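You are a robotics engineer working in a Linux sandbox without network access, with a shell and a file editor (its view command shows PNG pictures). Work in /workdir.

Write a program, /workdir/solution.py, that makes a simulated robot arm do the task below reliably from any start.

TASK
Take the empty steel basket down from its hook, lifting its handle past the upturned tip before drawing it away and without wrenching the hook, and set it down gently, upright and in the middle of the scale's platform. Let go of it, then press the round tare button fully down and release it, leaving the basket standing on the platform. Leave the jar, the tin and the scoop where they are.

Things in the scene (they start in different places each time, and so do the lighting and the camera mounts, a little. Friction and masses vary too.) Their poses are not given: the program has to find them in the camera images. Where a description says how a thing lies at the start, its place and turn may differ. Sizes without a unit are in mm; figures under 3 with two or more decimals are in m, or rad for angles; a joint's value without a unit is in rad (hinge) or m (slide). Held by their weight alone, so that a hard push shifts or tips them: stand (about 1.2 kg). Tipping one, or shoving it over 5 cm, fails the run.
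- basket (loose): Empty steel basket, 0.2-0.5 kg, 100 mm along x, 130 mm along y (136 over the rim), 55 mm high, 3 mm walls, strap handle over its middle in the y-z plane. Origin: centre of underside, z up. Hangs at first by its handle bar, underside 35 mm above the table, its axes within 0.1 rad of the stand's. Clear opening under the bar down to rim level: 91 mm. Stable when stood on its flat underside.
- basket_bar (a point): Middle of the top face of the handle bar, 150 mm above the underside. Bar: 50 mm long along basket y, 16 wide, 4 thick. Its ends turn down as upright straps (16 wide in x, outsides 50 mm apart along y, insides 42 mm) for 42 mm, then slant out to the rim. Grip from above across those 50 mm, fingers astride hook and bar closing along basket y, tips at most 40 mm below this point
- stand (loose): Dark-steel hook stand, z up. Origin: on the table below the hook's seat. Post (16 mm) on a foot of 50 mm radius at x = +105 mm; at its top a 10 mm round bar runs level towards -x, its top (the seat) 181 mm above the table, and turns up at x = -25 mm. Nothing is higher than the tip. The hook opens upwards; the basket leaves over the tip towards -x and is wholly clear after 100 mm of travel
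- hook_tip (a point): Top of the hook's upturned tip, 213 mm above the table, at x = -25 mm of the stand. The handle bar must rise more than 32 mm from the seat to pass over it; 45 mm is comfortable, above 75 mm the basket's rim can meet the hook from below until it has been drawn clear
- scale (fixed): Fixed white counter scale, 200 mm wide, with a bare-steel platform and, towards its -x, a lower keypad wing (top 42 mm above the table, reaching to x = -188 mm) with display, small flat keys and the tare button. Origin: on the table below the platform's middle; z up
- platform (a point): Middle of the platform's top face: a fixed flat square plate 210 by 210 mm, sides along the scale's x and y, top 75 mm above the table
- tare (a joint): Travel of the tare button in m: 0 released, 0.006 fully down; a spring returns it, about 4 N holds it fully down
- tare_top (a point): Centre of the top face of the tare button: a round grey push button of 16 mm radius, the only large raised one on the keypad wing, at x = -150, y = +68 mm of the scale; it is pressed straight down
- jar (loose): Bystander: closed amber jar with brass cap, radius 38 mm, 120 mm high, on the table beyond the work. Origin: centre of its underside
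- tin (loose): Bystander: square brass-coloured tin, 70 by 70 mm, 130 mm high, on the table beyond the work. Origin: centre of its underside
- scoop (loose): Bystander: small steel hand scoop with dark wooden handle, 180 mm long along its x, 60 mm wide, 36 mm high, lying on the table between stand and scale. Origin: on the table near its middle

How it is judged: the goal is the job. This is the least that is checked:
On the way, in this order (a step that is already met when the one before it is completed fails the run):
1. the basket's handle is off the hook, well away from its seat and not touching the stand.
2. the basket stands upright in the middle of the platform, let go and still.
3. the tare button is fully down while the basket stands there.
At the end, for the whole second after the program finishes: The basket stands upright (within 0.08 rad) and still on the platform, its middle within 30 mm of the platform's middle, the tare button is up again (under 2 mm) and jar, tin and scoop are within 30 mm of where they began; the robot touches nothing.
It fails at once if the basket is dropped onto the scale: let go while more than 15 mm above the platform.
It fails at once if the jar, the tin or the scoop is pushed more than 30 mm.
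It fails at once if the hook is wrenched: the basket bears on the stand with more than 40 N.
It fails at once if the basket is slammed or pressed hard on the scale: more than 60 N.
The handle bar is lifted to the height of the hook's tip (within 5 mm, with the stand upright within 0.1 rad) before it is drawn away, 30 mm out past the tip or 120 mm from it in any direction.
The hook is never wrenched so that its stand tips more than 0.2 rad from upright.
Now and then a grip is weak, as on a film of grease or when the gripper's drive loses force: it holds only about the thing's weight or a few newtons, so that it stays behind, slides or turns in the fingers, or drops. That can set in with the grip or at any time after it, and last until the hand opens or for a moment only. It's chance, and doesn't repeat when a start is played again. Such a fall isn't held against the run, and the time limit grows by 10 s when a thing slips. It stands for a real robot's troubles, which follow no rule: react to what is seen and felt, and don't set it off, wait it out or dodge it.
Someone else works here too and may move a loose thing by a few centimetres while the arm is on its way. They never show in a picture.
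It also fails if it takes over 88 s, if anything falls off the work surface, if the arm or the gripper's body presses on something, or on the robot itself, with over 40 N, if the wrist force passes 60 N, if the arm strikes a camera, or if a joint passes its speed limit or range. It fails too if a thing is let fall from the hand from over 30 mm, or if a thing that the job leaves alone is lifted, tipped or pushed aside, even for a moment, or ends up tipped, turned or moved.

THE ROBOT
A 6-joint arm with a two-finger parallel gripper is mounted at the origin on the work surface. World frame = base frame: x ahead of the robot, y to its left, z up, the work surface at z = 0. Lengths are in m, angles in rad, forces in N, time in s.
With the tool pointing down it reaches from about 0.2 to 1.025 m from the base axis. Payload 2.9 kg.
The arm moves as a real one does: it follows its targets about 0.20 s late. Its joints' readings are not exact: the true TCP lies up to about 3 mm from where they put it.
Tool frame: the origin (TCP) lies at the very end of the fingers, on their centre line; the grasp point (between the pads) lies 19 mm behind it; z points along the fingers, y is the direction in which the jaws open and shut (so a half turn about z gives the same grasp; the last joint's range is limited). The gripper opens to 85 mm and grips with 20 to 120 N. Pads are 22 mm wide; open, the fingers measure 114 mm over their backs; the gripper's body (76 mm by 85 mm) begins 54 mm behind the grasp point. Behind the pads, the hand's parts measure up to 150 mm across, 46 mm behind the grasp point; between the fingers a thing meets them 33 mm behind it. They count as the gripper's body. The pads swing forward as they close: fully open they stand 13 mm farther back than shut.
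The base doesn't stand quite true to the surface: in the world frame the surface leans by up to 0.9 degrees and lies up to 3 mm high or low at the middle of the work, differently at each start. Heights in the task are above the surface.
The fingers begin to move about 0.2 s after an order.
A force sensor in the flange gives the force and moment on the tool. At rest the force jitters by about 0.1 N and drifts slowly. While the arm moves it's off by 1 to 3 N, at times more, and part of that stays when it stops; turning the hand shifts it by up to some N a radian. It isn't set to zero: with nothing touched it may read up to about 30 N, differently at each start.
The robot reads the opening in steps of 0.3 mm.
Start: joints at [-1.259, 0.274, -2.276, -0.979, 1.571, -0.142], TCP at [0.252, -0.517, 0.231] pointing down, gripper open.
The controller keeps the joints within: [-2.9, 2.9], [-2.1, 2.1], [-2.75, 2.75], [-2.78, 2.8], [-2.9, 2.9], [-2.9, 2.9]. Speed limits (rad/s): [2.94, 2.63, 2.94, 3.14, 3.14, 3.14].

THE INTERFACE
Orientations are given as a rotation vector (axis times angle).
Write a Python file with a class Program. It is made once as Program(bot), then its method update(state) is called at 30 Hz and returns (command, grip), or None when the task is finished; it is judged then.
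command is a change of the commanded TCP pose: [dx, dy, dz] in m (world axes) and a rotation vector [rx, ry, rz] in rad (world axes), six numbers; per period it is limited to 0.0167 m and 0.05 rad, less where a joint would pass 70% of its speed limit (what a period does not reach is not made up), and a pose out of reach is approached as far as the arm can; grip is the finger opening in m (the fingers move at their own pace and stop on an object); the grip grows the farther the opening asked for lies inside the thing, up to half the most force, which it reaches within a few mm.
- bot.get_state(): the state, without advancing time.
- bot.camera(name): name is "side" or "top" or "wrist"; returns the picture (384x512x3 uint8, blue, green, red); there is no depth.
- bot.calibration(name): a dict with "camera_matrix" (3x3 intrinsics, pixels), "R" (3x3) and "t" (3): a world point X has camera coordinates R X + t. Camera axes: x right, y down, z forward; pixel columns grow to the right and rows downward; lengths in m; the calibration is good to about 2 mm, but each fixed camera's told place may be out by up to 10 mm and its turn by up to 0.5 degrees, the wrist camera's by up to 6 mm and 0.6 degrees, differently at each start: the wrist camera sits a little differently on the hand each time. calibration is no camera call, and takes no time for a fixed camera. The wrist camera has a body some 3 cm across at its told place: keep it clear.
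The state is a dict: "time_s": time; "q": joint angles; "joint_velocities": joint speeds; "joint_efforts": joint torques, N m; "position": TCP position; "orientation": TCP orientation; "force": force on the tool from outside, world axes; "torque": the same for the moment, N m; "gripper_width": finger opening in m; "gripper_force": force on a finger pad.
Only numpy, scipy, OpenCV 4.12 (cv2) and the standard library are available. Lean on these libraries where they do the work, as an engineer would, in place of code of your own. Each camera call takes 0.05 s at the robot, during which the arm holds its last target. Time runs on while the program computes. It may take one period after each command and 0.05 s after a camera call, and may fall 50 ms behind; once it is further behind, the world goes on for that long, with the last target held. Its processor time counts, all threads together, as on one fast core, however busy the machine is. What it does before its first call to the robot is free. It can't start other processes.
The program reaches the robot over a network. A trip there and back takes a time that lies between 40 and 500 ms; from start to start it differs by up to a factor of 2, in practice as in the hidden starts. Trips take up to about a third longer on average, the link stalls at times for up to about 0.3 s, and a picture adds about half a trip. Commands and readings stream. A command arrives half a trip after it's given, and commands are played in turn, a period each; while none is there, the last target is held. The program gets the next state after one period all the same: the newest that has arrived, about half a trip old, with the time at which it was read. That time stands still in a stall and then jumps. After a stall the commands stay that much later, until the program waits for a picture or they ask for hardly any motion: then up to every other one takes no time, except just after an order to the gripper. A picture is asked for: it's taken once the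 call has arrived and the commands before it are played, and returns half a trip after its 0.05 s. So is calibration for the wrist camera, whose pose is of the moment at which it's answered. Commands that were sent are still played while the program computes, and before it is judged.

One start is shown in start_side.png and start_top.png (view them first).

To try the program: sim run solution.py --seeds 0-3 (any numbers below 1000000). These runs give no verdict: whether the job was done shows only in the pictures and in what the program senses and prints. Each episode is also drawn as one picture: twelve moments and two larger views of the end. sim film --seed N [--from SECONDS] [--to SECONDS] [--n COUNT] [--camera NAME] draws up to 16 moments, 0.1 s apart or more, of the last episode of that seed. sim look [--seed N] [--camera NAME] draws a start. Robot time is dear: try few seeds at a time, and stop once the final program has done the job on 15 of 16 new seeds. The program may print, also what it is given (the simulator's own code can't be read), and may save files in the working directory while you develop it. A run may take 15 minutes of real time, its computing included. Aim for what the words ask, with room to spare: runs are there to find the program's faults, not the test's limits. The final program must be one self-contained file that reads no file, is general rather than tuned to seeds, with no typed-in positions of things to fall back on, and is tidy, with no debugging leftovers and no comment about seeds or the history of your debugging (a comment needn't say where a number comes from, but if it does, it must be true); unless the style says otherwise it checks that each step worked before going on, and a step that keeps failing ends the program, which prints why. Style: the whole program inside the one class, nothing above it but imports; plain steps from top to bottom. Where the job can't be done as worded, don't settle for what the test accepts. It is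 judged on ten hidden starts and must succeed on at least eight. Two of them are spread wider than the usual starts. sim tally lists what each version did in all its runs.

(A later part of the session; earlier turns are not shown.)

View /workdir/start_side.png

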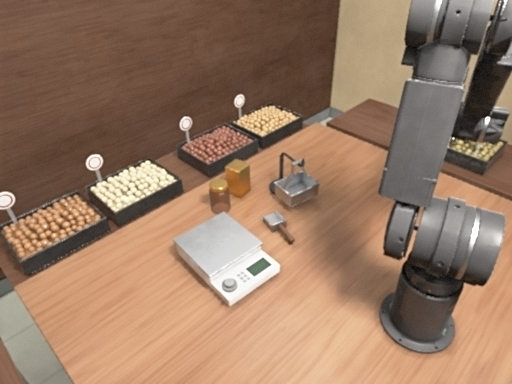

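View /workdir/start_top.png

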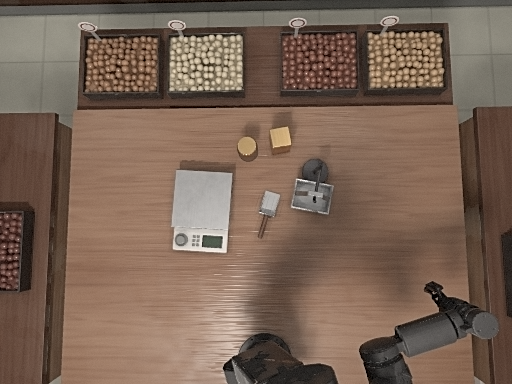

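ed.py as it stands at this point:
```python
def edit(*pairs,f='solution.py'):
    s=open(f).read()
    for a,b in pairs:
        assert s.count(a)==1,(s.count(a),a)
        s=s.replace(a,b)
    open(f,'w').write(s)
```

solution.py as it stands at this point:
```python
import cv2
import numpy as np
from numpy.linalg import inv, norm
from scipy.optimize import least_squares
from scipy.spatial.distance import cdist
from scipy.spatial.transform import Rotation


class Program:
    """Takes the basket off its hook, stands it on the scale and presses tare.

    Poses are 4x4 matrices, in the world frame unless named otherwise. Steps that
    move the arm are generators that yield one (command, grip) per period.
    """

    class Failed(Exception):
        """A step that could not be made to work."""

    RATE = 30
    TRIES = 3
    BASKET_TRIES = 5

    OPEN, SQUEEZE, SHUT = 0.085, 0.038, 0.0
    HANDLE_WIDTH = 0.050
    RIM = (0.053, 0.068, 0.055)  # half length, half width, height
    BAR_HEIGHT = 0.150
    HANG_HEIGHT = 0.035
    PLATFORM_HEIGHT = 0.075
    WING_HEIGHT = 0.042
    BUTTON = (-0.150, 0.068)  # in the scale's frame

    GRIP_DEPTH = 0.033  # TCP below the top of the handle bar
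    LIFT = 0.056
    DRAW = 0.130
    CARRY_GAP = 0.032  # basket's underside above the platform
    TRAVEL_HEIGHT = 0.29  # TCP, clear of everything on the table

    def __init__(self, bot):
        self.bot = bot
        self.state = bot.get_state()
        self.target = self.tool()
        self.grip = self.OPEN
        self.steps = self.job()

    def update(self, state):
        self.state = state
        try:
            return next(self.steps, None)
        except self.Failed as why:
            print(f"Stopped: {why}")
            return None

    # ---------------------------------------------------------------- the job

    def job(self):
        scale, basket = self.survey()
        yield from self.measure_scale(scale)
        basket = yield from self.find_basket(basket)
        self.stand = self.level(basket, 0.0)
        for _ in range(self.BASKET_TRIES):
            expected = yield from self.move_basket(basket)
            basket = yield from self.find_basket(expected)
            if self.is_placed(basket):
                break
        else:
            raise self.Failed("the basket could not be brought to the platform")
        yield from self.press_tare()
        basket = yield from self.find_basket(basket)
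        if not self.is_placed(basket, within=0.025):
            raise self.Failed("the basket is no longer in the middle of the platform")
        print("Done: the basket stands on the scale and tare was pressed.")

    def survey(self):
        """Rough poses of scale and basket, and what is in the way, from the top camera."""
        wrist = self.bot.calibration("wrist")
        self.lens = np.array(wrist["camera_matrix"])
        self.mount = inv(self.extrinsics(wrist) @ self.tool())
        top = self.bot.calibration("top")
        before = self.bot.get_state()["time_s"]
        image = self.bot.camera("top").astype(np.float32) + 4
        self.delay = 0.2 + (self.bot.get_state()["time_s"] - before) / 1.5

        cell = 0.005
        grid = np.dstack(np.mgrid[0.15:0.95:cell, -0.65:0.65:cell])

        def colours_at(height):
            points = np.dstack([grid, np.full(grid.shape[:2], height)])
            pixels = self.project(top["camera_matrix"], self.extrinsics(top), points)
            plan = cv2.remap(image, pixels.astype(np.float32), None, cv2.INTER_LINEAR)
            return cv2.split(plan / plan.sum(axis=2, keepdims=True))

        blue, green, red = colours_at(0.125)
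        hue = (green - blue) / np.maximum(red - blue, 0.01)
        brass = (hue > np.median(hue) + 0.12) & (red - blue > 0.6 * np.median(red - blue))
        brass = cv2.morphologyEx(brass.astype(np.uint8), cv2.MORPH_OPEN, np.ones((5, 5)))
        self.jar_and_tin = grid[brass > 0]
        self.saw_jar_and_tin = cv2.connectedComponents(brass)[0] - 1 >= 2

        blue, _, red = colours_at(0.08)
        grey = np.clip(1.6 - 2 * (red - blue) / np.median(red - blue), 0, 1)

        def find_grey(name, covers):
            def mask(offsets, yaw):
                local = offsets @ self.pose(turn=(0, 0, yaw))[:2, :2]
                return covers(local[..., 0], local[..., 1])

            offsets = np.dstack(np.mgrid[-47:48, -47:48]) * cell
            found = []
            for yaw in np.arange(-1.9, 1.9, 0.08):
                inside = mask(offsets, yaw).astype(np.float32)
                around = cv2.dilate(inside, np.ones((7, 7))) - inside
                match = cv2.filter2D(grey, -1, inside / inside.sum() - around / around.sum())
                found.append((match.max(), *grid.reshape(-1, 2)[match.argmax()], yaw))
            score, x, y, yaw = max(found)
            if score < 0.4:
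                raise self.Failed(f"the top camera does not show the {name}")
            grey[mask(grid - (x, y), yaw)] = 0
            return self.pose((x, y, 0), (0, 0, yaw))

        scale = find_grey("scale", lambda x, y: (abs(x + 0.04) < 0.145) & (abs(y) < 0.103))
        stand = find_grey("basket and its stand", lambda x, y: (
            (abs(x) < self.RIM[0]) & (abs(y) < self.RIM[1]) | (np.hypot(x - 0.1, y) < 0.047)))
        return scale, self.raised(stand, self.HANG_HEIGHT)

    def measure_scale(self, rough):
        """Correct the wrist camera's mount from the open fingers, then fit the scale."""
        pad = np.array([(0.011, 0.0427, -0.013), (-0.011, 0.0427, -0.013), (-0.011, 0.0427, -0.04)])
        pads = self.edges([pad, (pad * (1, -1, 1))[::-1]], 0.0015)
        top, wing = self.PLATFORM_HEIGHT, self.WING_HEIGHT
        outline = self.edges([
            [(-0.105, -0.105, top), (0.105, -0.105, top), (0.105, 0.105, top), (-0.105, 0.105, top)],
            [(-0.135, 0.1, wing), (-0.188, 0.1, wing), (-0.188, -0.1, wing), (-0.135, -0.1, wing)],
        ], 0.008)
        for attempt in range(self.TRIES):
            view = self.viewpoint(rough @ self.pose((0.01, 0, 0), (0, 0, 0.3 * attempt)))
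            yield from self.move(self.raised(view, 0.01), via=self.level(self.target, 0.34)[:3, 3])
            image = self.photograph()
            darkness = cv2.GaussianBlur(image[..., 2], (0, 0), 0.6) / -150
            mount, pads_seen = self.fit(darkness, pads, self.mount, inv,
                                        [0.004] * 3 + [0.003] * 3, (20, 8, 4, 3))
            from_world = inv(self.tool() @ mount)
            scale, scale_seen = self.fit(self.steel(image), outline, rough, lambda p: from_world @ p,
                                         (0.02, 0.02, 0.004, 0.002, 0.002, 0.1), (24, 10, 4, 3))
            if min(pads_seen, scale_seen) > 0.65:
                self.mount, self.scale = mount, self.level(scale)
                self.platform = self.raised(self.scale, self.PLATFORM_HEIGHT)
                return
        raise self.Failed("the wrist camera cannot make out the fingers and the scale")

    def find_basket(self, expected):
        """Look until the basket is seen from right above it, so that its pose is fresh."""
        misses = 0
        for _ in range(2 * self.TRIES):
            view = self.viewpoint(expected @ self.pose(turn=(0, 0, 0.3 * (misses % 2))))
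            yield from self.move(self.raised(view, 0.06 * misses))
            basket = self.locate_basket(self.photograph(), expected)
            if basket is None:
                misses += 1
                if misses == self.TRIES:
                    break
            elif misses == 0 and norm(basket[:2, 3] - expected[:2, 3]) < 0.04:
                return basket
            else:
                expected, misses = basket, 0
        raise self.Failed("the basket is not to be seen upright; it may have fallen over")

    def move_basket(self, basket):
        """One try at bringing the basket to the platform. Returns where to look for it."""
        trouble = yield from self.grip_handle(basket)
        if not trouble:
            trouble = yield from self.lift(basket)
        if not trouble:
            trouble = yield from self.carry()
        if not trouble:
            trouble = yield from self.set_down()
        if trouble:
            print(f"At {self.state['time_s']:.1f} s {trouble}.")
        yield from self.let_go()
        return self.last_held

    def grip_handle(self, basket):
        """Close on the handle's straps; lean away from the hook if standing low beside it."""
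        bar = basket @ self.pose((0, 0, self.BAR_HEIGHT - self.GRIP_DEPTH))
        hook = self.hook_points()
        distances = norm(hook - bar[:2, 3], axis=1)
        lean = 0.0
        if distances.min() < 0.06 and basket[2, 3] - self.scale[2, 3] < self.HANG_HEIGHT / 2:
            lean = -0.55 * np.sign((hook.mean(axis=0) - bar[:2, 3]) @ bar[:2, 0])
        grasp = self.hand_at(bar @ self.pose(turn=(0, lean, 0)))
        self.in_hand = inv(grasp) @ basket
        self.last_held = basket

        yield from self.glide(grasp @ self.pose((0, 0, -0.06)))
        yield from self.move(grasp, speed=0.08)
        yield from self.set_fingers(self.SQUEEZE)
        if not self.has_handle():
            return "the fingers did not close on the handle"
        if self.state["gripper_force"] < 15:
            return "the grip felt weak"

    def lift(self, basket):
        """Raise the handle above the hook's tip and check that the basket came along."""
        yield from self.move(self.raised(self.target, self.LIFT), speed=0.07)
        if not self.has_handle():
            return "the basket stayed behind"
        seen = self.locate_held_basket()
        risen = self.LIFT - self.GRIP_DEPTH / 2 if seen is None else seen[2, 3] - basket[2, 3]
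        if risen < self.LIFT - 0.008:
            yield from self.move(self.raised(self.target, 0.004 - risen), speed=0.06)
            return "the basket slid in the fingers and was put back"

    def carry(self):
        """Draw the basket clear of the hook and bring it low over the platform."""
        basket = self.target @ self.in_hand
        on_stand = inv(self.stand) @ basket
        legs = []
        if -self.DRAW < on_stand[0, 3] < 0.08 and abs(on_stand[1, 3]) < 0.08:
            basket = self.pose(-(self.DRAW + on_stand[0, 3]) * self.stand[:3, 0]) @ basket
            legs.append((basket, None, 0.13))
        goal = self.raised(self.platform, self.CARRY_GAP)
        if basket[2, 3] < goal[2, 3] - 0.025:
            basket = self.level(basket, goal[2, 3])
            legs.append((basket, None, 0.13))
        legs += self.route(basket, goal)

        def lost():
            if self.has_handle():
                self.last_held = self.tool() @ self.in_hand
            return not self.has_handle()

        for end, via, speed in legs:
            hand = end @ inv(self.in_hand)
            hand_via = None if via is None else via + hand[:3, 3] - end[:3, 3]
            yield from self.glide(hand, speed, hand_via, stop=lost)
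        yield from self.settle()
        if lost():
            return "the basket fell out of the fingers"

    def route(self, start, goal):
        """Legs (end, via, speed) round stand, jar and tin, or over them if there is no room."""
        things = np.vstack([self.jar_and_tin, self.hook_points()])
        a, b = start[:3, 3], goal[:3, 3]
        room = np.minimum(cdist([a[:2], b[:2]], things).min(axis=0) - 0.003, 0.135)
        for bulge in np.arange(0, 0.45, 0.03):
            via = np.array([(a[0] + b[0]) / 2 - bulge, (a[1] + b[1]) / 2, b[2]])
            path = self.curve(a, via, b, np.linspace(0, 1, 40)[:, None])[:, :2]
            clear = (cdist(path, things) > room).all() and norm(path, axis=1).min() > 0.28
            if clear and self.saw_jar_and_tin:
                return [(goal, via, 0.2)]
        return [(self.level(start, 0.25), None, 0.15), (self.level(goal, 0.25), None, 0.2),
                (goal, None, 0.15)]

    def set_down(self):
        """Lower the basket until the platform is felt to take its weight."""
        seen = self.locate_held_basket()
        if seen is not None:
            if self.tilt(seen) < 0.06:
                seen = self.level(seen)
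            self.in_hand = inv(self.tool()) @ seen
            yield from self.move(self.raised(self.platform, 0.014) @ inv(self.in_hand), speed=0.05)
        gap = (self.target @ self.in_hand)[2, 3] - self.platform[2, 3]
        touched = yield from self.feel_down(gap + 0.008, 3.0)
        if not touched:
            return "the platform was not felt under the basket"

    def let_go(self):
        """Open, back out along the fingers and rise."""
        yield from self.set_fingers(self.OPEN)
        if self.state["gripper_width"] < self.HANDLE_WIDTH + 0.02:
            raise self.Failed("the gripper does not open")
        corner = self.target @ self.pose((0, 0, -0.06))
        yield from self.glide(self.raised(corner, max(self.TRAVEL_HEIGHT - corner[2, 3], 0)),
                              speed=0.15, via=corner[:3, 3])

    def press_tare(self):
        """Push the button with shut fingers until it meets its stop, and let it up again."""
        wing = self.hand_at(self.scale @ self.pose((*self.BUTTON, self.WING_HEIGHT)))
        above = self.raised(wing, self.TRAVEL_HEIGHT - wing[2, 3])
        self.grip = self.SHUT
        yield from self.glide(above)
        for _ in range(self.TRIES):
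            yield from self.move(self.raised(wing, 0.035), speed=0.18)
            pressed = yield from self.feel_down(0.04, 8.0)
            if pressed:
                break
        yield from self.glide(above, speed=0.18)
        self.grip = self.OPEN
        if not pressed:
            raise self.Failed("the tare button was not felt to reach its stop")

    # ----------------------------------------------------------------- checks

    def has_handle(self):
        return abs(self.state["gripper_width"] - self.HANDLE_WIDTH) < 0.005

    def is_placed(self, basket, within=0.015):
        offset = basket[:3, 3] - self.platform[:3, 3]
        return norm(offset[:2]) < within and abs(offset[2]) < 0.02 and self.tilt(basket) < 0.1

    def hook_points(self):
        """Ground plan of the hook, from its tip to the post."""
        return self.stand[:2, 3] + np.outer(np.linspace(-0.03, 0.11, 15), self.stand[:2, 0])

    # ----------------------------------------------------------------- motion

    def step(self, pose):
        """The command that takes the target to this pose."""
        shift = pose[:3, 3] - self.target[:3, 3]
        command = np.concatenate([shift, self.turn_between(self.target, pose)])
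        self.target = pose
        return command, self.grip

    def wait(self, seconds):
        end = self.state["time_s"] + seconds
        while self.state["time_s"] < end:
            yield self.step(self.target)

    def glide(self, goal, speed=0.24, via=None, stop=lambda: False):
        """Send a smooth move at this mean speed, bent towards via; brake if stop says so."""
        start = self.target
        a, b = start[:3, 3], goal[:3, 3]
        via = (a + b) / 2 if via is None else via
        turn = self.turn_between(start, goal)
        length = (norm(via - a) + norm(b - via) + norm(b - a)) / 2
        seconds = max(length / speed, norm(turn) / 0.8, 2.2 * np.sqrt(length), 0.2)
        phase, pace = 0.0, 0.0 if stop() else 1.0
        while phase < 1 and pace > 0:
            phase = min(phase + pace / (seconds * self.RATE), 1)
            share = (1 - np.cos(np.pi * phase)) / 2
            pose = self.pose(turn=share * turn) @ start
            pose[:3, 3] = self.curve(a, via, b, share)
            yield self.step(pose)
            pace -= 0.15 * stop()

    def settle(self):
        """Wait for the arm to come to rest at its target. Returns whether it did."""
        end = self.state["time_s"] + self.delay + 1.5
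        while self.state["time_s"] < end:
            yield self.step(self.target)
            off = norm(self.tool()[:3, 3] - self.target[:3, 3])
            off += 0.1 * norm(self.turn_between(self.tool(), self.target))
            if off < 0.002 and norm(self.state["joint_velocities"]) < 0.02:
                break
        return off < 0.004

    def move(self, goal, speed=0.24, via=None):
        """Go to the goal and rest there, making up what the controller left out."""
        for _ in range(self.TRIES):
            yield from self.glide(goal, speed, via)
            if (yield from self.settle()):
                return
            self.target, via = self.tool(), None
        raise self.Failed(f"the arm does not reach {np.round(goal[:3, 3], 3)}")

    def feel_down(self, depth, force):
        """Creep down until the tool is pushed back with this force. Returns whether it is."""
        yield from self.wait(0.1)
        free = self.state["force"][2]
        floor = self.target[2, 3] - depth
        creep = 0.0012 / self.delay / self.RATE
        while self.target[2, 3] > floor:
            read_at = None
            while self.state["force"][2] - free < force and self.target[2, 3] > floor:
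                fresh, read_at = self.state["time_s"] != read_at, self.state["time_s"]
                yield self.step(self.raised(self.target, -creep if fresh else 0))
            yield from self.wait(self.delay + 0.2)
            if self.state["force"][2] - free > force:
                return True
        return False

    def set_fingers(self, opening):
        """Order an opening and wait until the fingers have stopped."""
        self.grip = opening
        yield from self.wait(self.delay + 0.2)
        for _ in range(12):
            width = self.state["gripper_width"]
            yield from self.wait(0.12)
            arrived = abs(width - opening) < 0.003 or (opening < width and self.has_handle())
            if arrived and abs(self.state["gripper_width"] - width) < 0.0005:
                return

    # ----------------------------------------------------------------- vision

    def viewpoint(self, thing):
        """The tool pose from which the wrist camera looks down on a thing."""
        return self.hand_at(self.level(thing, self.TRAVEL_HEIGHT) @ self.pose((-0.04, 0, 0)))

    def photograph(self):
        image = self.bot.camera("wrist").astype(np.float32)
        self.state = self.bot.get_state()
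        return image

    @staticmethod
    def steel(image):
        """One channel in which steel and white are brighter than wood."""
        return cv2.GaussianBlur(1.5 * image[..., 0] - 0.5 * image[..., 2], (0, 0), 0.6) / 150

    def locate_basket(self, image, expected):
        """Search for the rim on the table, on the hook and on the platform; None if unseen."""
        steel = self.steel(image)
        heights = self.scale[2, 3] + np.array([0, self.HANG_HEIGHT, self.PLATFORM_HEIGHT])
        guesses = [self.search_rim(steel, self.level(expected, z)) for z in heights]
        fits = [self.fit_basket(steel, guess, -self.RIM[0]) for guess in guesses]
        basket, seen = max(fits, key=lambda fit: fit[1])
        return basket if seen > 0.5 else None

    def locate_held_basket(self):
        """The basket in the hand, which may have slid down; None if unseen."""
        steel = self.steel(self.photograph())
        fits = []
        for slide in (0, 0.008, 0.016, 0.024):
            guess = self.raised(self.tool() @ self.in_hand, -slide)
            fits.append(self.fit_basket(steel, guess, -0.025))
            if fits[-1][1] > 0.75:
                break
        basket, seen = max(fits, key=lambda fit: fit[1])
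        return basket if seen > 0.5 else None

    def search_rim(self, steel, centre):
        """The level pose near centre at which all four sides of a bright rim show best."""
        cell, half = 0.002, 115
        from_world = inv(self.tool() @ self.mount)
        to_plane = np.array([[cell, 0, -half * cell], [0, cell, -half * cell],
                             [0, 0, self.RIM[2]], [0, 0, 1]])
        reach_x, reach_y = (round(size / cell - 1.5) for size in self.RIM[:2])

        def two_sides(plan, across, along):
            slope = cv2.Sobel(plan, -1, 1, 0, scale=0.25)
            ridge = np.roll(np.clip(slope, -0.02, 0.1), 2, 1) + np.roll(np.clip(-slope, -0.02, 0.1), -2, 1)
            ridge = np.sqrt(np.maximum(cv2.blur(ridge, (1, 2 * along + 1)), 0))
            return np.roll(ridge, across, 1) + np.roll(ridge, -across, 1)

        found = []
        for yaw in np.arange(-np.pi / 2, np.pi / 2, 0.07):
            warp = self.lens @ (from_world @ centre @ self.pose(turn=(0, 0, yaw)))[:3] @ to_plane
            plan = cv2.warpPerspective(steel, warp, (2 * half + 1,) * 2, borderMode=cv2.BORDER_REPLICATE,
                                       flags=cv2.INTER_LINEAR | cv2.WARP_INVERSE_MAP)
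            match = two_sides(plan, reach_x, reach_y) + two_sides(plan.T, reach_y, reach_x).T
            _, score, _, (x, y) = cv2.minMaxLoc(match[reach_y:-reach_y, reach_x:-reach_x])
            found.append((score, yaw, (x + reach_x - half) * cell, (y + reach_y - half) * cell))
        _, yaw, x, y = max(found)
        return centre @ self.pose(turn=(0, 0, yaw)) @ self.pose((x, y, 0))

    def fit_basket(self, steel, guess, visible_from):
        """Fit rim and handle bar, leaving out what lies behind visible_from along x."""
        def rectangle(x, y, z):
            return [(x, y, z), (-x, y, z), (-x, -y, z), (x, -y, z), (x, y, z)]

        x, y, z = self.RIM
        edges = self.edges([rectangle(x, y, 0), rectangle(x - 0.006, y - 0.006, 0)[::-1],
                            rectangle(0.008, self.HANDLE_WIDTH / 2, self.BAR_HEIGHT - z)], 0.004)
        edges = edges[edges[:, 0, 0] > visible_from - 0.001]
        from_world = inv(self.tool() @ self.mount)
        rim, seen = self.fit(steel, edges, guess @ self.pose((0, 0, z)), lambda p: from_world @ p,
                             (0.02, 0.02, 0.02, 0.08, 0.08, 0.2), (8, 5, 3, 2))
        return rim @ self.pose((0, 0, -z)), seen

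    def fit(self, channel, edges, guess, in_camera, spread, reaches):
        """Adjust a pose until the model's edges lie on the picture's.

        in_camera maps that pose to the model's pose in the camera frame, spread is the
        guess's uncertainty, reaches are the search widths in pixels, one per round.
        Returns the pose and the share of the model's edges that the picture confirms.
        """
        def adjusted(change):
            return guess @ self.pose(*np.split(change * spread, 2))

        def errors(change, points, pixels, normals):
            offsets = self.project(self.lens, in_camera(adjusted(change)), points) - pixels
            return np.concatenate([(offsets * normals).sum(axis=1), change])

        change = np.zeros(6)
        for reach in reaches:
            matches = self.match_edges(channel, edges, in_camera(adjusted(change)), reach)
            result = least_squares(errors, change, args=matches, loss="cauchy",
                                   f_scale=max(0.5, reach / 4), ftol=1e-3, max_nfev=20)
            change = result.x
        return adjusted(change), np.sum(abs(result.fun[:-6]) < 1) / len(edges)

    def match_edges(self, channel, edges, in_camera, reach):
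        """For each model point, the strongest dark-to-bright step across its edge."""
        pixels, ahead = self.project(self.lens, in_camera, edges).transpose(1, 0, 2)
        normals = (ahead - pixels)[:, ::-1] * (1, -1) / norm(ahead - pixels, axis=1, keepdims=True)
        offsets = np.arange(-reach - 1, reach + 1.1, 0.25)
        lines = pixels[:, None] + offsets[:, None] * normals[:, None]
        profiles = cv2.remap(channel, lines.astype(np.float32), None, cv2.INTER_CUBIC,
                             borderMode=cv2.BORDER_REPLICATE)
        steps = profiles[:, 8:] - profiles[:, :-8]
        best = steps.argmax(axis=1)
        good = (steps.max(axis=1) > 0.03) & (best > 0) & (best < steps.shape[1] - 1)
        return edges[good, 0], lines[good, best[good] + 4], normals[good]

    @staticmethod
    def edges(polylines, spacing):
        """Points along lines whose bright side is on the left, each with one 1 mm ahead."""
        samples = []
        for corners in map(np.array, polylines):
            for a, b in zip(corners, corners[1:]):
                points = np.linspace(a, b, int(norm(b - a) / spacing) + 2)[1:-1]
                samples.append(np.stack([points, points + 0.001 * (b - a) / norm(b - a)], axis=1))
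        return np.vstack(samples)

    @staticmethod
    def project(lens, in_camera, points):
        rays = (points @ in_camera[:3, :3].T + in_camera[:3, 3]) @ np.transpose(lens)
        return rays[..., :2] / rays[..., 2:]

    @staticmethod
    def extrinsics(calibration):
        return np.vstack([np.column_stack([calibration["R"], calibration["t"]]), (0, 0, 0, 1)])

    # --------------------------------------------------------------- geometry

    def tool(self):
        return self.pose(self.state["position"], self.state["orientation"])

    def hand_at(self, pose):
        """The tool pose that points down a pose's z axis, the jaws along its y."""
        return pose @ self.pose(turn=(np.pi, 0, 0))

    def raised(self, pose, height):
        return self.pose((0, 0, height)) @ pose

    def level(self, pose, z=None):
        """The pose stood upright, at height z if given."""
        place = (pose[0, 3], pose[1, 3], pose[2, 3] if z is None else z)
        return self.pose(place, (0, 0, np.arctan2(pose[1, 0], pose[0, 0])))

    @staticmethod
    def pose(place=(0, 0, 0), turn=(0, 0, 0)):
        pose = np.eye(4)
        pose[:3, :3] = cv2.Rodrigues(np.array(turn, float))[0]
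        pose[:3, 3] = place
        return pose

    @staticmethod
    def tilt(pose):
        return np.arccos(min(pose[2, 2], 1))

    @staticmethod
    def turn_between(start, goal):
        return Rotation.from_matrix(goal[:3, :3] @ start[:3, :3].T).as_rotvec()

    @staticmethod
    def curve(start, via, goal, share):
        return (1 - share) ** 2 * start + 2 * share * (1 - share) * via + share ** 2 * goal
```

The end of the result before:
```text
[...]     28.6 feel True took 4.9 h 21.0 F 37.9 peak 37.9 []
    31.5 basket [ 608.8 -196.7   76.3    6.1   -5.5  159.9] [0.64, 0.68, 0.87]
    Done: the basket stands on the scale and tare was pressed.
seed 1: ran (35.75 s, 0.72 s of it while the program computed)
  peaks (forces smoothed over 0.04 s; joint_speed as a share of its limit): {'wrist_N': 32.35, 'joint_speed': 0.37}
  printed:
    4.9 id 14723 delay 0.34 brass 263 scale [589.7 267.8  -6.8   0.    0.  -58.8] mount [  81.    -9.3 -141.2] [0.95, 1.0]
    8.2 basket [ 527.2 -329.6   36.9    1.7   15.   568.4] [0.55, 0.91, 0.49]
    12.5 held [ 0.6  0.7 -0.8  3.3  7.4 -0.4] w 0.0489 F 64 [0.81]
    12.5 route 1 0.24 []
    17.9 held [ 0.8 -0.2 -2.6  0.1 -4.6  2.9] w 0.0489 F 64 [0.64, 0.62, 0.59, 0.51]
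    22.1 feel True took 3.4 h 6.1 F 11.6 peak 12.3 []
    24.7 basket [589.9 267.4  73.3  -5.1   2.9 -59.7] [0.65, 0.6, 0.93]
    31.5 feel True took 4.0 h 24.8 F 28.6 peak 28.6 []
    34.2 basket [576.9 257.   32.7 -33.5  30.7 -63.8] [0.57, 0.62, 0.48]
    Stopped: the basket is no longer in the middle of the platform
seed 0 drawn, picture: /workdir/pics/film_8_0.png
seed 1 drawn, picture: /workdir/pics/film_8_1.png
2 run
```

```bash
cd /workdir; cat > v.py <<'E'
import pickle,sys,cv2,numpy as np
from solution import Program as P
from numpy.linalg import inv
def load(i):
    log,shots,v=pickle.load(open(f'data/r_{i}.pkl','rb'));p=P.__new__(P);vars(p).update(v);return log,shots,p
def show(p,s,T=None):
    im=s[0].copy();T=s[2] if T is None else T
    if T is not None:
        pts=np.array([(a*x,b*y,z) for x,y,z in((.053,.068,.055),(.008,.025,.15)) for a in(1,-1) for b in(1,-1)])
        for u in p.project(p.lens,inv(s[1]@p.mount)@T,pts): cv2.circle(im,tuple(np.round(u).astype(int).tolist()),2,(0,255,0),-1)
    return im[:,70:460]
def sheet(o,n=5):
    o=o+[o[0]*0]*(-len(o)%n);cv2.imwrite('m.png',np.vstack([np.hstack(o[i:i+n]) for i in range(0,len(o),n)]))
if __name__=='__main__':
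    o=[]
    for i in sys.argv[1:]:
        log,shots,p=load(i);o+=[show(p,s) for s in shots[1:]]
    sheet(o)
E
python3 v.py 52257 14723; python3 - <<'E'
from v import *
np.set_printoptions(precision=1,suppress=True,linewidth=170)
for i,ws in((52257,((16.9,18.8),(23.5,29.3))),(14723,((27.3,32),))):
    log,s,p=load(i)
    for a,b in ws:
        L=log[(log[:,0]>a)&(log[:,0]<b)][::5];print(np.c_[L[:,0],L[:,3:5]*1000,L[:,5:8]-L[0,5:8],L[:,8]*1000,L[:,9]])
E
```

View /workdir/m.png

View /workdir/pics/film_8_1.png

```text
[[ 16.9 199.8 198.1   0.    0.    0.   48.9  63.6]
 [ 17.1 199.3 197.4  -0.1  -0.1   0.5  48.9  63.6]
 [ 17.3 198.2 196.8  -0.2   0.    0.1  48.9  63.6]
 [ 17.4 197.7 196.2  -0.3  -0.3  -0.   48.9  63.6]
 [ 17.6 197.3 195.5  -0.2  -0.   -0.2  48.9  63.6]
 [ 17.8 196.8 194.9  -0.5  -0.2   0.1  48.9  63.6]
 [ 17.9 196.2 194.8  -1.8   0.1   7.9  48.9  64.5]
 [ 18.1 196.2 194.8  -2.6   0.4  13.6  48.9  65.1]
 [ 18.3 196.2 194.8  -2.2   0.8  13.7  48.9  65.2]
 [ 18.4 196.2 194.8  -2.3   1.   13.8  48.9  65.2]
 [ 18.6 196.2 194.8  -2.4   1.   13.9  48.9  65.2]
 [ 18.8 195.8 194.8  -0.5   0.2   3.4  63.4   0. ]]
[[ 23.5  76.6  73.4   0.    0.    0.    0.    0. ]
 [ 23.7  75.1  73.4  -0.2  -0.6   0.4   0.    0. ]
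 [ 23.9  74.2  73.1   0.3  -0.5  -0.1   0.    0. ]
 [ 24.   74.   72.5   0.   -0.4  -0.3   0.    0. ]
 [ 24.2  73.6  71.9   0.2  -0.6  -0.    0.    0. ]
 [ 24.4  72.8  71.3   0.7  -0.7  -0.1   0.    0. ]
 [ 24.5  72.2  70.6   0.1  -0.7   0.3   0.    0. ]
 [ 24.7  71.5  70.    0.2  -0.3   0.2   0.    0. ]
 [ 24.9  70.9  69.4   0.   -0.5   0.1   0.    0. ]
 [ 25.   70.2  68.7   0.2  -0.3   0.3   0.    0. ]
 [ 25.2  69.6  68.1   0.2  -0.6  -0.    0.    0. ]
 [ 25.4  68.9  67.5  -0.1  -0.6   0.    0.    0. ]
 [ 25.5  68.3  66.8   0.4  -0.3  -0.    0.    0. ]
 [ 25.7  67.6  66.2   0.2  -0.4  -0.    0.    0. ]
 [ 25.9  66.9  65.6   0.2  -0.7   0.4   0.    0. ]
 [ 26.   66.3  64.9   0.1  -0.4   0.4   0.    0. ]
 [ 26.2  65.9  64.3  -0.6  -0.    1.2   0.    0.5]
 [ 26.4  65.3  63.7  -0.2  -0.2   1.4   0.    0.7]
 [ 26.5  64.7  63.   -1.1   0.3   1.7   0.    0.8]
 [ 26.7  64.   62.4  -1.3   0.5   1.9   0.    1. ]
 [ 26.9  63.4  61.8  -1.8   0.6   2.3   0.    1.1]
 [ 26.9  63.2  61.5  -1.4   0.5   2.3   0.    1.2]
 [ 27.2  62.3  61.3  -1.2   0.8   2.7   0.    1.4]
 [ 27.4  62.2  60.6  -1.7   0.8   2.6   0.    1.4]
 [ 27.5  62.   60.   -1.3   1.3   3.1   0.    1.4]
 [ 27.7  61.5  59.4   0.4   0.5   2.8   0.    1.6]
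 [ 27.9  60.7  58.7  -3.2   1.7   3.5   0.    1.7]
 [ 28.   60.2  58.1  -1.6   1.4   3.7   0.    1.9]
 [ 28.2  59.8  57.9  -6.    3.2  14.5   0.    7.2]
 [ 28.4  59.6  57.9 -13.1   6.1  27.    0.   13.4]
 [ 28.5  59.4  57.9 -18.4   8.3  37.1   0.   18.4]
 [ 28.7  59.4  59.4 -19.7   9.1  37.9   0.   18.9]
 [ 28.9  59.4  76.1 -19.4   9.2  37.9   0.   18.9]
 [ 29.   59.8 108.7   6.3  -1.3  17.6   0.    8.8]
 [ 29.2  73.3 152.    0.2  -0.8  -1.4   0.    0. ]]
[[ 27.3  73.3  70.2   0.    0.    0.    0.    0. ]
 [ 27.5  72.1  70.2  -0.    0.4   0.3   0.    0. ]
 [ 27.6  70.8  70.    0.2   0.4  -0.    0.    0. ]
 [ 27.8  70.5  69.4  -0.    0.7   0.5   0.    0. ]
 [ 28.   70.2  68.8  -0.1   0.5   0.4   0.    0. ]
 [ 28.1  69.4  68.2   0.5   0.7   0.5   0.    0. ]
 [ 28.3  68.8  67.6   0.1   0.5   0.3   0.    0. ]
 [ 28.5  68.5  67.1   0.5   0.2   0.4   0.    0. ]
 [ 28.6  68.1  66.5  -0.3   0.1   0.2   0.    0. ]
 [ 28.8  67.5  65.9   0.2  -0.1   0.2   0.    0. ]
 [ 29.   66.9  65.3   0.2   0.4   0.3   0.    0. ]
 [ 29.1  66.3  64.7   0.    0.4   1.1   0.    0.5]
 [ 29.3  65.8  64.2  -0.7   0.1   1.8   0.    0.7]
 [ 29.5  65.3  63.6  -1.6  -0.1   1.7   0.    0.8]
 [ 29.6  64.7  63.   -0.5   0.2   2.1   0.    0.9]
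 [ 29.8  64.2  62.4   0.2   0.7   2.4   0.    1.1]
 [ 30.   63.6  61.8   1.5   1.4   2.6  -0.    1.2]
 [ 30.1  63.   61.3   2.1   1.7   2.9  -0.    1.3]
 [ 30.3  62.3  60.7  -1.7   0.    3.4  -0.    1.5]
 [ 30.5  61.7  60.1  -0.6   0.8   3.7  -0.    1.6]
 [ 30.6  61.2  59.5  -0.4   0.8   3.8  -0.    1.7]
 [ 30.8  60.6  58.9   1.1   1.6   3.9  -0.    1.9]
 [ 31.   60.3  58.7  -3.9  -1.1  14.9   0.    7.2]
 [ 31.1  60.1  58.7 -10.7  -4.2  24.6   0.   12.2]
 [ 31.3  60.   58.7 -13.4  -5.8  28.7   0.   14.1]
 [ 31.5  60.   59.1 -13.7  -5.5  29.    0.   14.1]
 [ 31.6  60.   72.2 -13.7  -5.6  28.9   0.   14.2]
 [ 31.8  60.  102.1 -11.6  -4.6  28.7   0.   13.9]
 [ 32.   66.9 143.8   0.2   0.7  -0.7   0.    0.1]]
```

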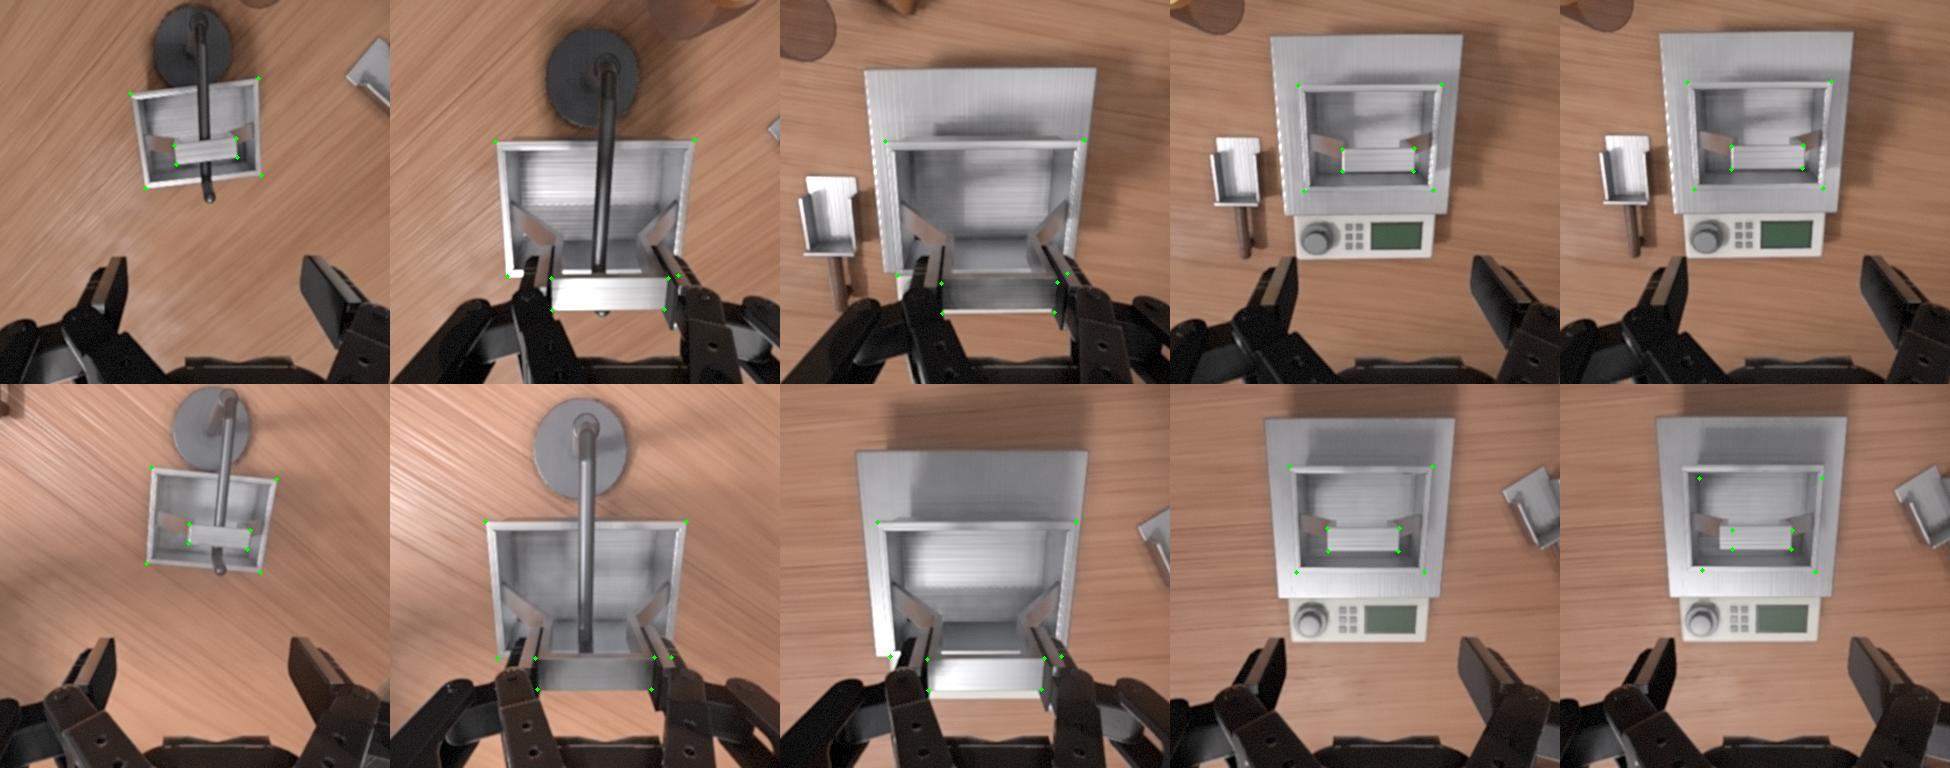

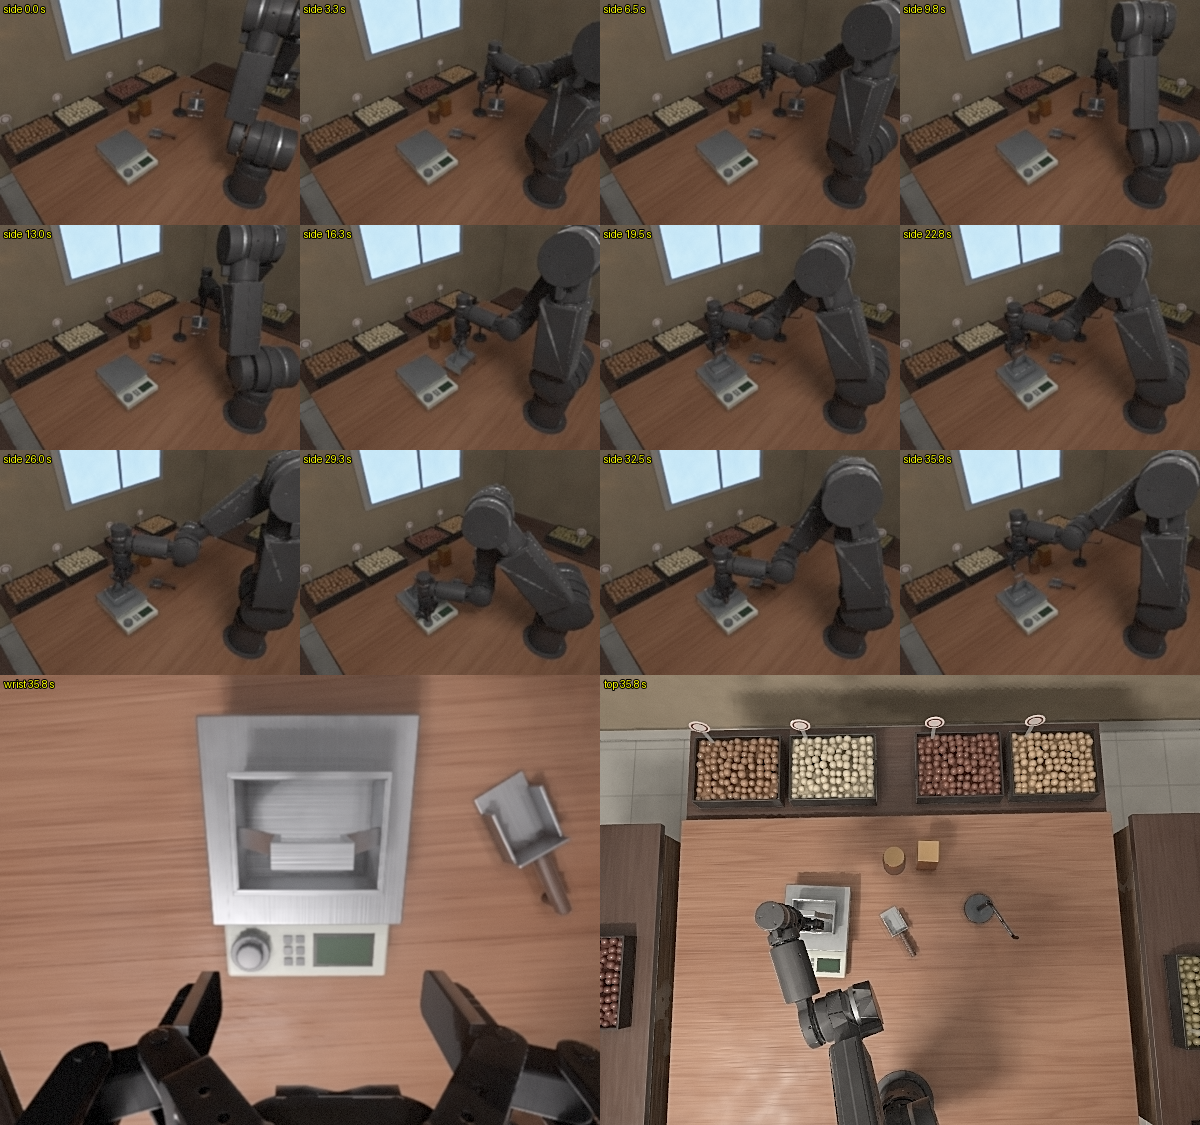

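```bash
cd /workdir; python3 - <<'E'
from ed import edit
s=open('solution.py').read()
def between(a,b): return s[s.index(a):s.index(b)]
edit(
(between('    def press_tare','    # ----------------------------------------------------------------- checks'),'''    def press_tare(self):
        """Push the button with shut fingers until it meets its stop, and let it up again."""
        button = self.hand_at(self.scale @ self.pose(self.BUTTON))
        above = self.raised(button, self.TRAVEL_HEIGHT - button[2, 3])
        self.grip = self.SHUT
        yield from self.glide(above)
        for _ in range(self.TRIES):
            yield from self.move(self.raised(button, 0.009), speed=0.18)
            free = self.state

            def on_wrist():
                return self.state["force"][2] - free["force"][2]

            def on_pads():
                return 2 * (self.state["gripper_force"] - free["gripper_force"])

            # Brisk until the spring is felt, then slowly on to the hard stop.
            touched = yield from self.feel_down(0.02, 0.0016, lambda: on_pads() > 2 or on_wrist() > 3.2)
            pressed = touched and (yield from self.feel_down(0.008, 0.0003, lambda: on_wrist() > 7))
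            if pressed:
                break
        yield from self.glide(above, speed=0.18)
        self.grip = self.OPEN
        if not pressed:
            raise self.Failed("the tare button was not felt to reach its stop")

'''),
(between('    def feel_down','    def set_fingers'),'''    def feel_down(self, depth, overrun, felt):
        """Creep down until felt() holds at rest, at most this deep. Returns whether it does.

        The pace is such that the tool runs on by about overrun while the news is under way.
        """
        floor = self.target[2, 3] - depth
        creep = overrun / self.delay / self.RATE
        while self.target[2, 3] > floor:
            read_at = None
            while not felt() and self.target[2, 3] > floor:
                fresh, read_at = self.state["time_s"] != read_at, self.state["time_s"]
                yield self.step(self.raised(self.target, -creep if fresh else 0))
            yield from self.wait(self.delay + 0.1)
            if felt():
                return True
        return False

'''),
(between('        gap = (self.target @','            return "the platform was not felt'),'''        gap = (self.target @ self.in_hand)[2, 3] - self.platform[2, 3]
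        hanging = self.state["force"][2]
        touched = yield from self.feel_down(gap + 0.008, 0.001,
                                            lambda: self.state["force"][2] > hanging + 2.5)
        if not touched:
'''),
('self.raised(self.platform, 0.014)','self.raised(self.platform, 0.007)'),
('''    BUTTON = (-0.150, 0.068)  # in the scale's frame
''','''    BEVEL = 0.005  # the scale's outline shows this far below its top faces
    BUTTON = (-0.150, 0.068, 0.065)  # its top, in the scale's frame
'''),
('top, wing = self.PLATFORM_HEIGHT, self.WING_HEIGHT','top, wing = self.PLATFORM_HEIGHT - self.BEVEL, self.WING_HEIGHT - self.BEVEL'),
(between('    def locate_basket','    def search_rim'),'''    def locate_basket(self, image, expected):
        """Search for the basket on the table, on the hook and on the platform; None if unseen."""
        steel = self.steel(image)
        heights = self.scale[2, 3] + np.array([0, self.HANG_HEIGHT, self.PLATFORM_HEIGHT])
        guesses = [self.search_rim(steel, self.level(expected, z)) for z in heights]
        fits = [self.fit_basket(steel, guess, held=False) for guess in guesses + [expected]]
        basket, seen = max(fits, key=lambda fit: fit[1])
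        return basket if seen > 0.6 else None

    def locate_held_basket(self):
        """The basket in the hand, which may have slid down; None if unseen."""
        steel = self.steel(self.photograph())
        fits = []
        for slide in (0, 0.008, 0.016, 0.024):
            guess = self.raised(self.tool() @ self.in_hand, -slide)
            fits.append(self.fit_basket(steel, guess, held=True))
            if fits[-1][1] > 0.75:
                break
        basket, seen = max(fits, key=lambda fit: fit[1])
        return basket if seen > 0.45 else None

'''),
(between('            slope = cv2.Sobel','            return np.roll(ridge, across'),'''            slope = np.clip(cv2.Sobel(plan, -1, 1, 0, scale=0.25), -0.15, 0.15)
            slope = cv2.blur(slope, (1, 2 * along + 1))
            rise, fall = np.roll(slope, 2, 1), np.roll(-slope, -2, 1)
            ridge = np.sqrt(np.sqrt(np.maximum(rise, 0.002) * np.maximum(fall, 0.002)))
'''),
(between('    def fit_basket','    def fit(self'),'''    def fit_basket(self, steel, guess, held):
        """Fit rim and handle bar or, of a held basket, the rim ahead of the fingers."""
        def rectangle(x, y, z):
            return [(x, y, z), (-x, y, z), (-x, -y, z), (x, -y, z), (x, y, z)]

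        x, y, z = self.RIM
        rim = self.edges([rectangle(x, y, z), rectangle(x - 0.006, y - 0.006, z)[::-1]], 0.004)
        if held:  # the jaws leave it free only to slide down and to swing
            edges = rim[rim[:, 0, 0] > -0.025]
            pivot = np.array([0, 0, self.BAR_HEIGHT - self.GRIP_DEPTH / 2])
            spread = (0.002, 0.002, 0.02, 0.01, 0.1, 0.03)
        else:
            bar = self.edges([rectangle(0.008, self.HANDLE_WIDTH / 2, self.BAR_HEIGHT)], 0.003)
            edges = np.vstack([rim, bar])
            pivot = np.array([0, 0, z])
            spread = (0.02, 0.02, 0.02, 0.08, 0.08, 0.2)
        from_world = inv(self.tool() @ self.mount)
        fitted, seen = self.fit(steel, edges - pivot, guess @ self.pose(pivot),
                                lambda p: from_world @ p, spread, (8, 5, 2, 4))
        return fitted @ self.pose(-pivot), seen

'''))
E
cat > e.py <<'E'
from v import *
import time
np.set_printoptions(precision=1,suppress=True,linewidth=170)
from scipy.spatial.transform import Rotation as R
o=[]
for i in sys.argv[1:]:
    log,shots,p=load(i)
    q=[]
    def fb(*a,**k):
        r=P.fit_basket(p,*a,**k);q.append(round(float(r[1]),2));return r
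    p.fit_basket=fb
    for s in shots[1:]:
        p.tool=lambda:s[1];p.photograph=lambda:s[0].astype(np.float32);q.clear();t=time.process_time()
        r=p.locate_held_basket() if s[3] is None else p.locate_basket(p.photograph(),s[3])
        print(i,'held' if s[3] is None else 'free',None if r is None else np.r_[r[:3,3],R.from_matrix(r[:3,:3]).as_euler('xyz')]*1000,sorted(q)[::-1][:6],round(time.process_time()-t,2))
        s[2]=r;o.append(show(p,s))
sheet(o)
E
python3 e.py 52257 14723; cat solution.py tail.py > dev.py; sim run dev.py --seeds 2-6
```

```text
52257 free [ 658.1  198.8   40.2   11.3   -2.3 -673.5] [0.92, 0.91, 0.55, 0.4] 0.21
52257 held [ 657.2  199.3   92.9   12.7   -0.3 -675.2] [0.89] 0.01
52257 held [ 607.8 -196.2  105.3   -8.2    7.8  160.7] [0.75, 0.74, 0.74, 0.71] 0.05
52257 free [ 608.  -196.2   75.6    8.8   -4.5  160. ] [0.9, 0.89, 0.65, 0.27] 0.17
52257 free [ 608.9 -196.6   76.3    7.5   -6.3  159.7] [0.88, 0.86, 0.65, 0.28] 0.16
14723 free [ 527.2 -329.6   37.1    1.4   14.8  569. ] [0.91, 0.53, 0.5, 0.49] 0.16
14723 held [ 527.4 -328.6   91.6    4.8   19.7  568.1] [0.88] 0.01
14723 held [590.3 266.9  99.   -1.6   0.2 -55.5] [0.61, 0.61, 0.58, 0.57] 0.05
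14723 free [589.9 267.5  73.4  -4.8   3.1 -60.8] [0.96, 0.94, 0.6, 0.49] 0.17
14723 free [590.8 267.6  74.4  -4.9   4.9 -60.9] [0.93, 0.92, 0.6, 0.49] 0.17
seed 2: ran (35.25 s, 0.72 s of it while the program computed)
  peaks (forces smoothed over 0.04 s; joint_speed as a share of its limit): {'wrist_N': 15.56, 'joint_speed': 0.42}
  printed:
    3.2 id 3912 delay 0.29 brass 225 scale [ 596.9 -211.6   -2.1    0.     0.  -304.6] mount [  83.3  -14.3 -142.6] [0.95, 1.0]
    5.4 basket [ 492.7  132.5   35.5    7.8   -9.4 -679.9] [0.53, 0.89, 0.4, 0.88]
    9.8 held [-1.9  0.5 -1.2  3.3  9.9 -2.2] w 0.0489 F 64 [0.71, 0.72, 0.71, 0.71]
    9.8 route 1 0.24 []
    15.6 held [-0.5  1.7  3.2  0.7 -2.6  2.3] w 0.0489 F 64 [0.7, 0.72, 0.71, 0.6]
    19.9 feel True took 1.1 h 5.2 F 7.7 peak 7.7 []
    22.3 basket [ 596.7 -213.2   72.3    4.    -4.  -303.6] [0.39, 0.37, 0.79, 0.44]
    28.0 feel True took 2.8 h 19.0 F 3.0 peak 3.4 []
    31.1 feel True took 3.1 h 16.4 F 9.9 peak 10.0 []
    33.8 basket [ 597.2 -213.5   72.1    4.3   -8.1 -303.5] [0.37, 0.34, 0.83, 0.83]
    Done: the basket stands on the scale and tare was pressed.
seed 3: ran (39.71 s, 0.72 s of it while the program computed)
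  peaks (forces smoothed over 0.04 s; joint_speed as a share of its limit): {'wrist_N': 11.82, 'joint_speed': 0.36}
  printed:
    4.7 id 47267 delay 0.35 brass 281 scale [ 564.4  211.3   -3.7    0.     0.  -235. ] mount [  78.3  -13.6 -139.6] [0.97, 0.99]
    7.1 basket [ 449.9 -181.2   29.3   -0.   -12.8  -31.9] [0.6, 0.93, 0.53, 0.93]
    11.9 held [ 0.2  0.5 -1.2 -0.9  6.   2. ] w 0.0489 F 64 [0.91]
    11.9 route 1 0.09 []
    17.4 held [-0.9  0.5 -0.8 -1.4 19.8 -4.2] w 0.0489 F 64 [0.72, 0.75, 0.74, 0.63]
    22.7 feel True took 2.0 h 3.7 F 13.7 peak 13.7 []
    25.3 basket [ 567.5  210.8   71.5    3.6  -16.5 -233.5] [0.49, 0.4, 0.84, 0.39]
    31.6 feel True took 3.4 h 18.9 F 2.9 peak 3.3 []
    35.4 feel True took 3.7 h 16.4 F 8.5 peak 8.2 []
    38.2 basket [ 567.6  210.7   71.7    3.6  -15.8 -233.8] [0.45, 0.25, 0.91, 0.91]
    Done: the basket stands on the scale and tare was pressed.
seed 4: ran (32.04 s, 0.82 s of it while the program computed)
  peaks (forces smoothed over 0.04 s; joint_speed as a share of its limit): {'wrist_N': 20.36, 'joint_speed': 0.42}
  printed:
    3.1 id 118037 delay 0.31 brass 285 scale [ 595.7 -238.2    0.4    0.     0.  -217.9] mount [  77.7  -13.6 -146.9] [0.95, 1.0]
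    5.7 basket [624.1 248.   38.   -5.1   4.   55.2] [0.61, 0.93, 0.42, 0.8]
    9.8 held [-1.7  0.2 -1.8 -0.1 18.7  0.4] w 0.0489 F 64 [0.89]
    9.8 route 1 0.0 []
    13.8 held [-0.7 -0.6  2.2 -3.7 10.3  0.6] w 0.0489 F 64 [0.67, 0.69, 0.68, 0.63]
    17.1 feel True took 0.9 h 8.0 F 12.3 peak 12.7 []
    19.6 basket [ 595.6 -239.1   78.4   -5.3    5.7 -212.7] [0.37, 0.34, 0.41, 0.71]
    24.6 feel True took 2.1 h 23.3 F 2.5 peak 2.9 []
    27.9 feel True took 3.3 h 20.8 F 9.0 peak 9.0 []
    30.5 basket [ 596.1 -239.6   79.7   -5.4    8.8 -213. ] [0.51, 0.32, 0.31, 0.8]
    Done: the basket stands on the scale and tare was pressed.
seed 5: ran (34.94 s, 0.74 s of it while the program computed)
  peaks (forces smoothed over 0.04 s; joint_speed as a share of its limit): {'wrist_N': 17.7, 'joint_speed': 0.36}
  printed:
    4.8 id 22629 delay 0.33 brass 298 scale [ 608.1  255.4    2.1    0.     0.  -321.6] mount [  74.5  -14.6 -144.8] [0.95, 0.95]
    7.1 basket [ 668.7 -141.7   33.4    6.5   -0.9 -404.4] [0.44, 0.91, 0.42, 0.91]
    11.2 held [-1.1  0.7 -2.2  3.5 -5.5 -4.2] w 0.0489 F 63 [0.83]
    11.2 route 1 0.12 []
    14.9 held [-1.5  0.6 -2.6 -0.2 -4.7 -6.9] w 0.0489 F 63 [0.6, 0.6, 0.59, 0.59]
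    18.8 feel True took 3.0 h 0.6 F 11.6 peak 11.8 []
    21.4 basket [ 608.   253.9   76.     6.2   -1.9 -319.2] [0.33, 0.34, 0.71, 0.36]
    27.1 feel True took 2.9 h 20.9 F 2.6 peak 2.9 []
    30.7 feel True took 3.6 h 18.2 F 11.7 peak 11.8 []
    33.4 basket [ 609.2  254.    76.6    7.8   -2.5 -317.9] [0.51, 0.32, 0.74, 0.74]
    Done: the basket stands on the scale and tare was pressed.
seed 6: ran (32.42 s, 0.8 s of it while the program computed)
  peaks (forces smoothed over 0.04 s; joint_speed as a share of its limit): {'wrist_N': 14.88, 'joint_speed': 0.4}
  printed:
    3.4 id 51915 delay 0.34 brass 264 scale [ 618.2 -218.    -0.2    0.     0.  -114.5] mount [  78.6  -15.1 -137.7] [0.97, 1.0]
    5.6 basket [ 679.1  143.3   38.1   -2.7    7.8 -373. ] [0.47, 0.96, 0.47, 0.96]
    9.9 held [-0.9  0.  -2.5  0.1  7.1  2. ] w 0.0489 F 64 [0.88]
    9.9 route 1 0.09 []
    13.7 held [-0.1 -0.  -0.5 -4.4 -5.4  2.9] w 0.0489 F 64 [0.66, 0.68, 0.65, 0.44]
    16.3 feel True took 1.7 h 4.6 F 10.0 peak 10.4 []
    19.0 basket [ 616.3 -218.7   76.5   -4.1   18.1 -122.3] [0.37, 0.27, 0.37, 0.65]
    24.4 feel True took 2.4 h 23.0 F 3.1 peak 3.3 []
    28.2 feel True took 3.8 h 20.3 F 9.2 peak 9.4 []
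    30.9 basket [ 617.8 -219.7   76.9   -4.6   11.  -119.5] [0.34, 0.27, 0.33, 0.64]
    Done: the basket stands on the scale and tare was pressed.
seed 2 drawn, picture: /workdir/pics/film_13_2.png
seed 3 drawn, picture: /workdir/pics/film_13_3.png
seed 4 drawn, picture: /workdir/pics/film_13_4.png
seed 5 drawn, picture: /workdir/pics/film_13_5.png
seed 6 drawn, picture: /workdir/pics/film_13_6.png
5 run
```

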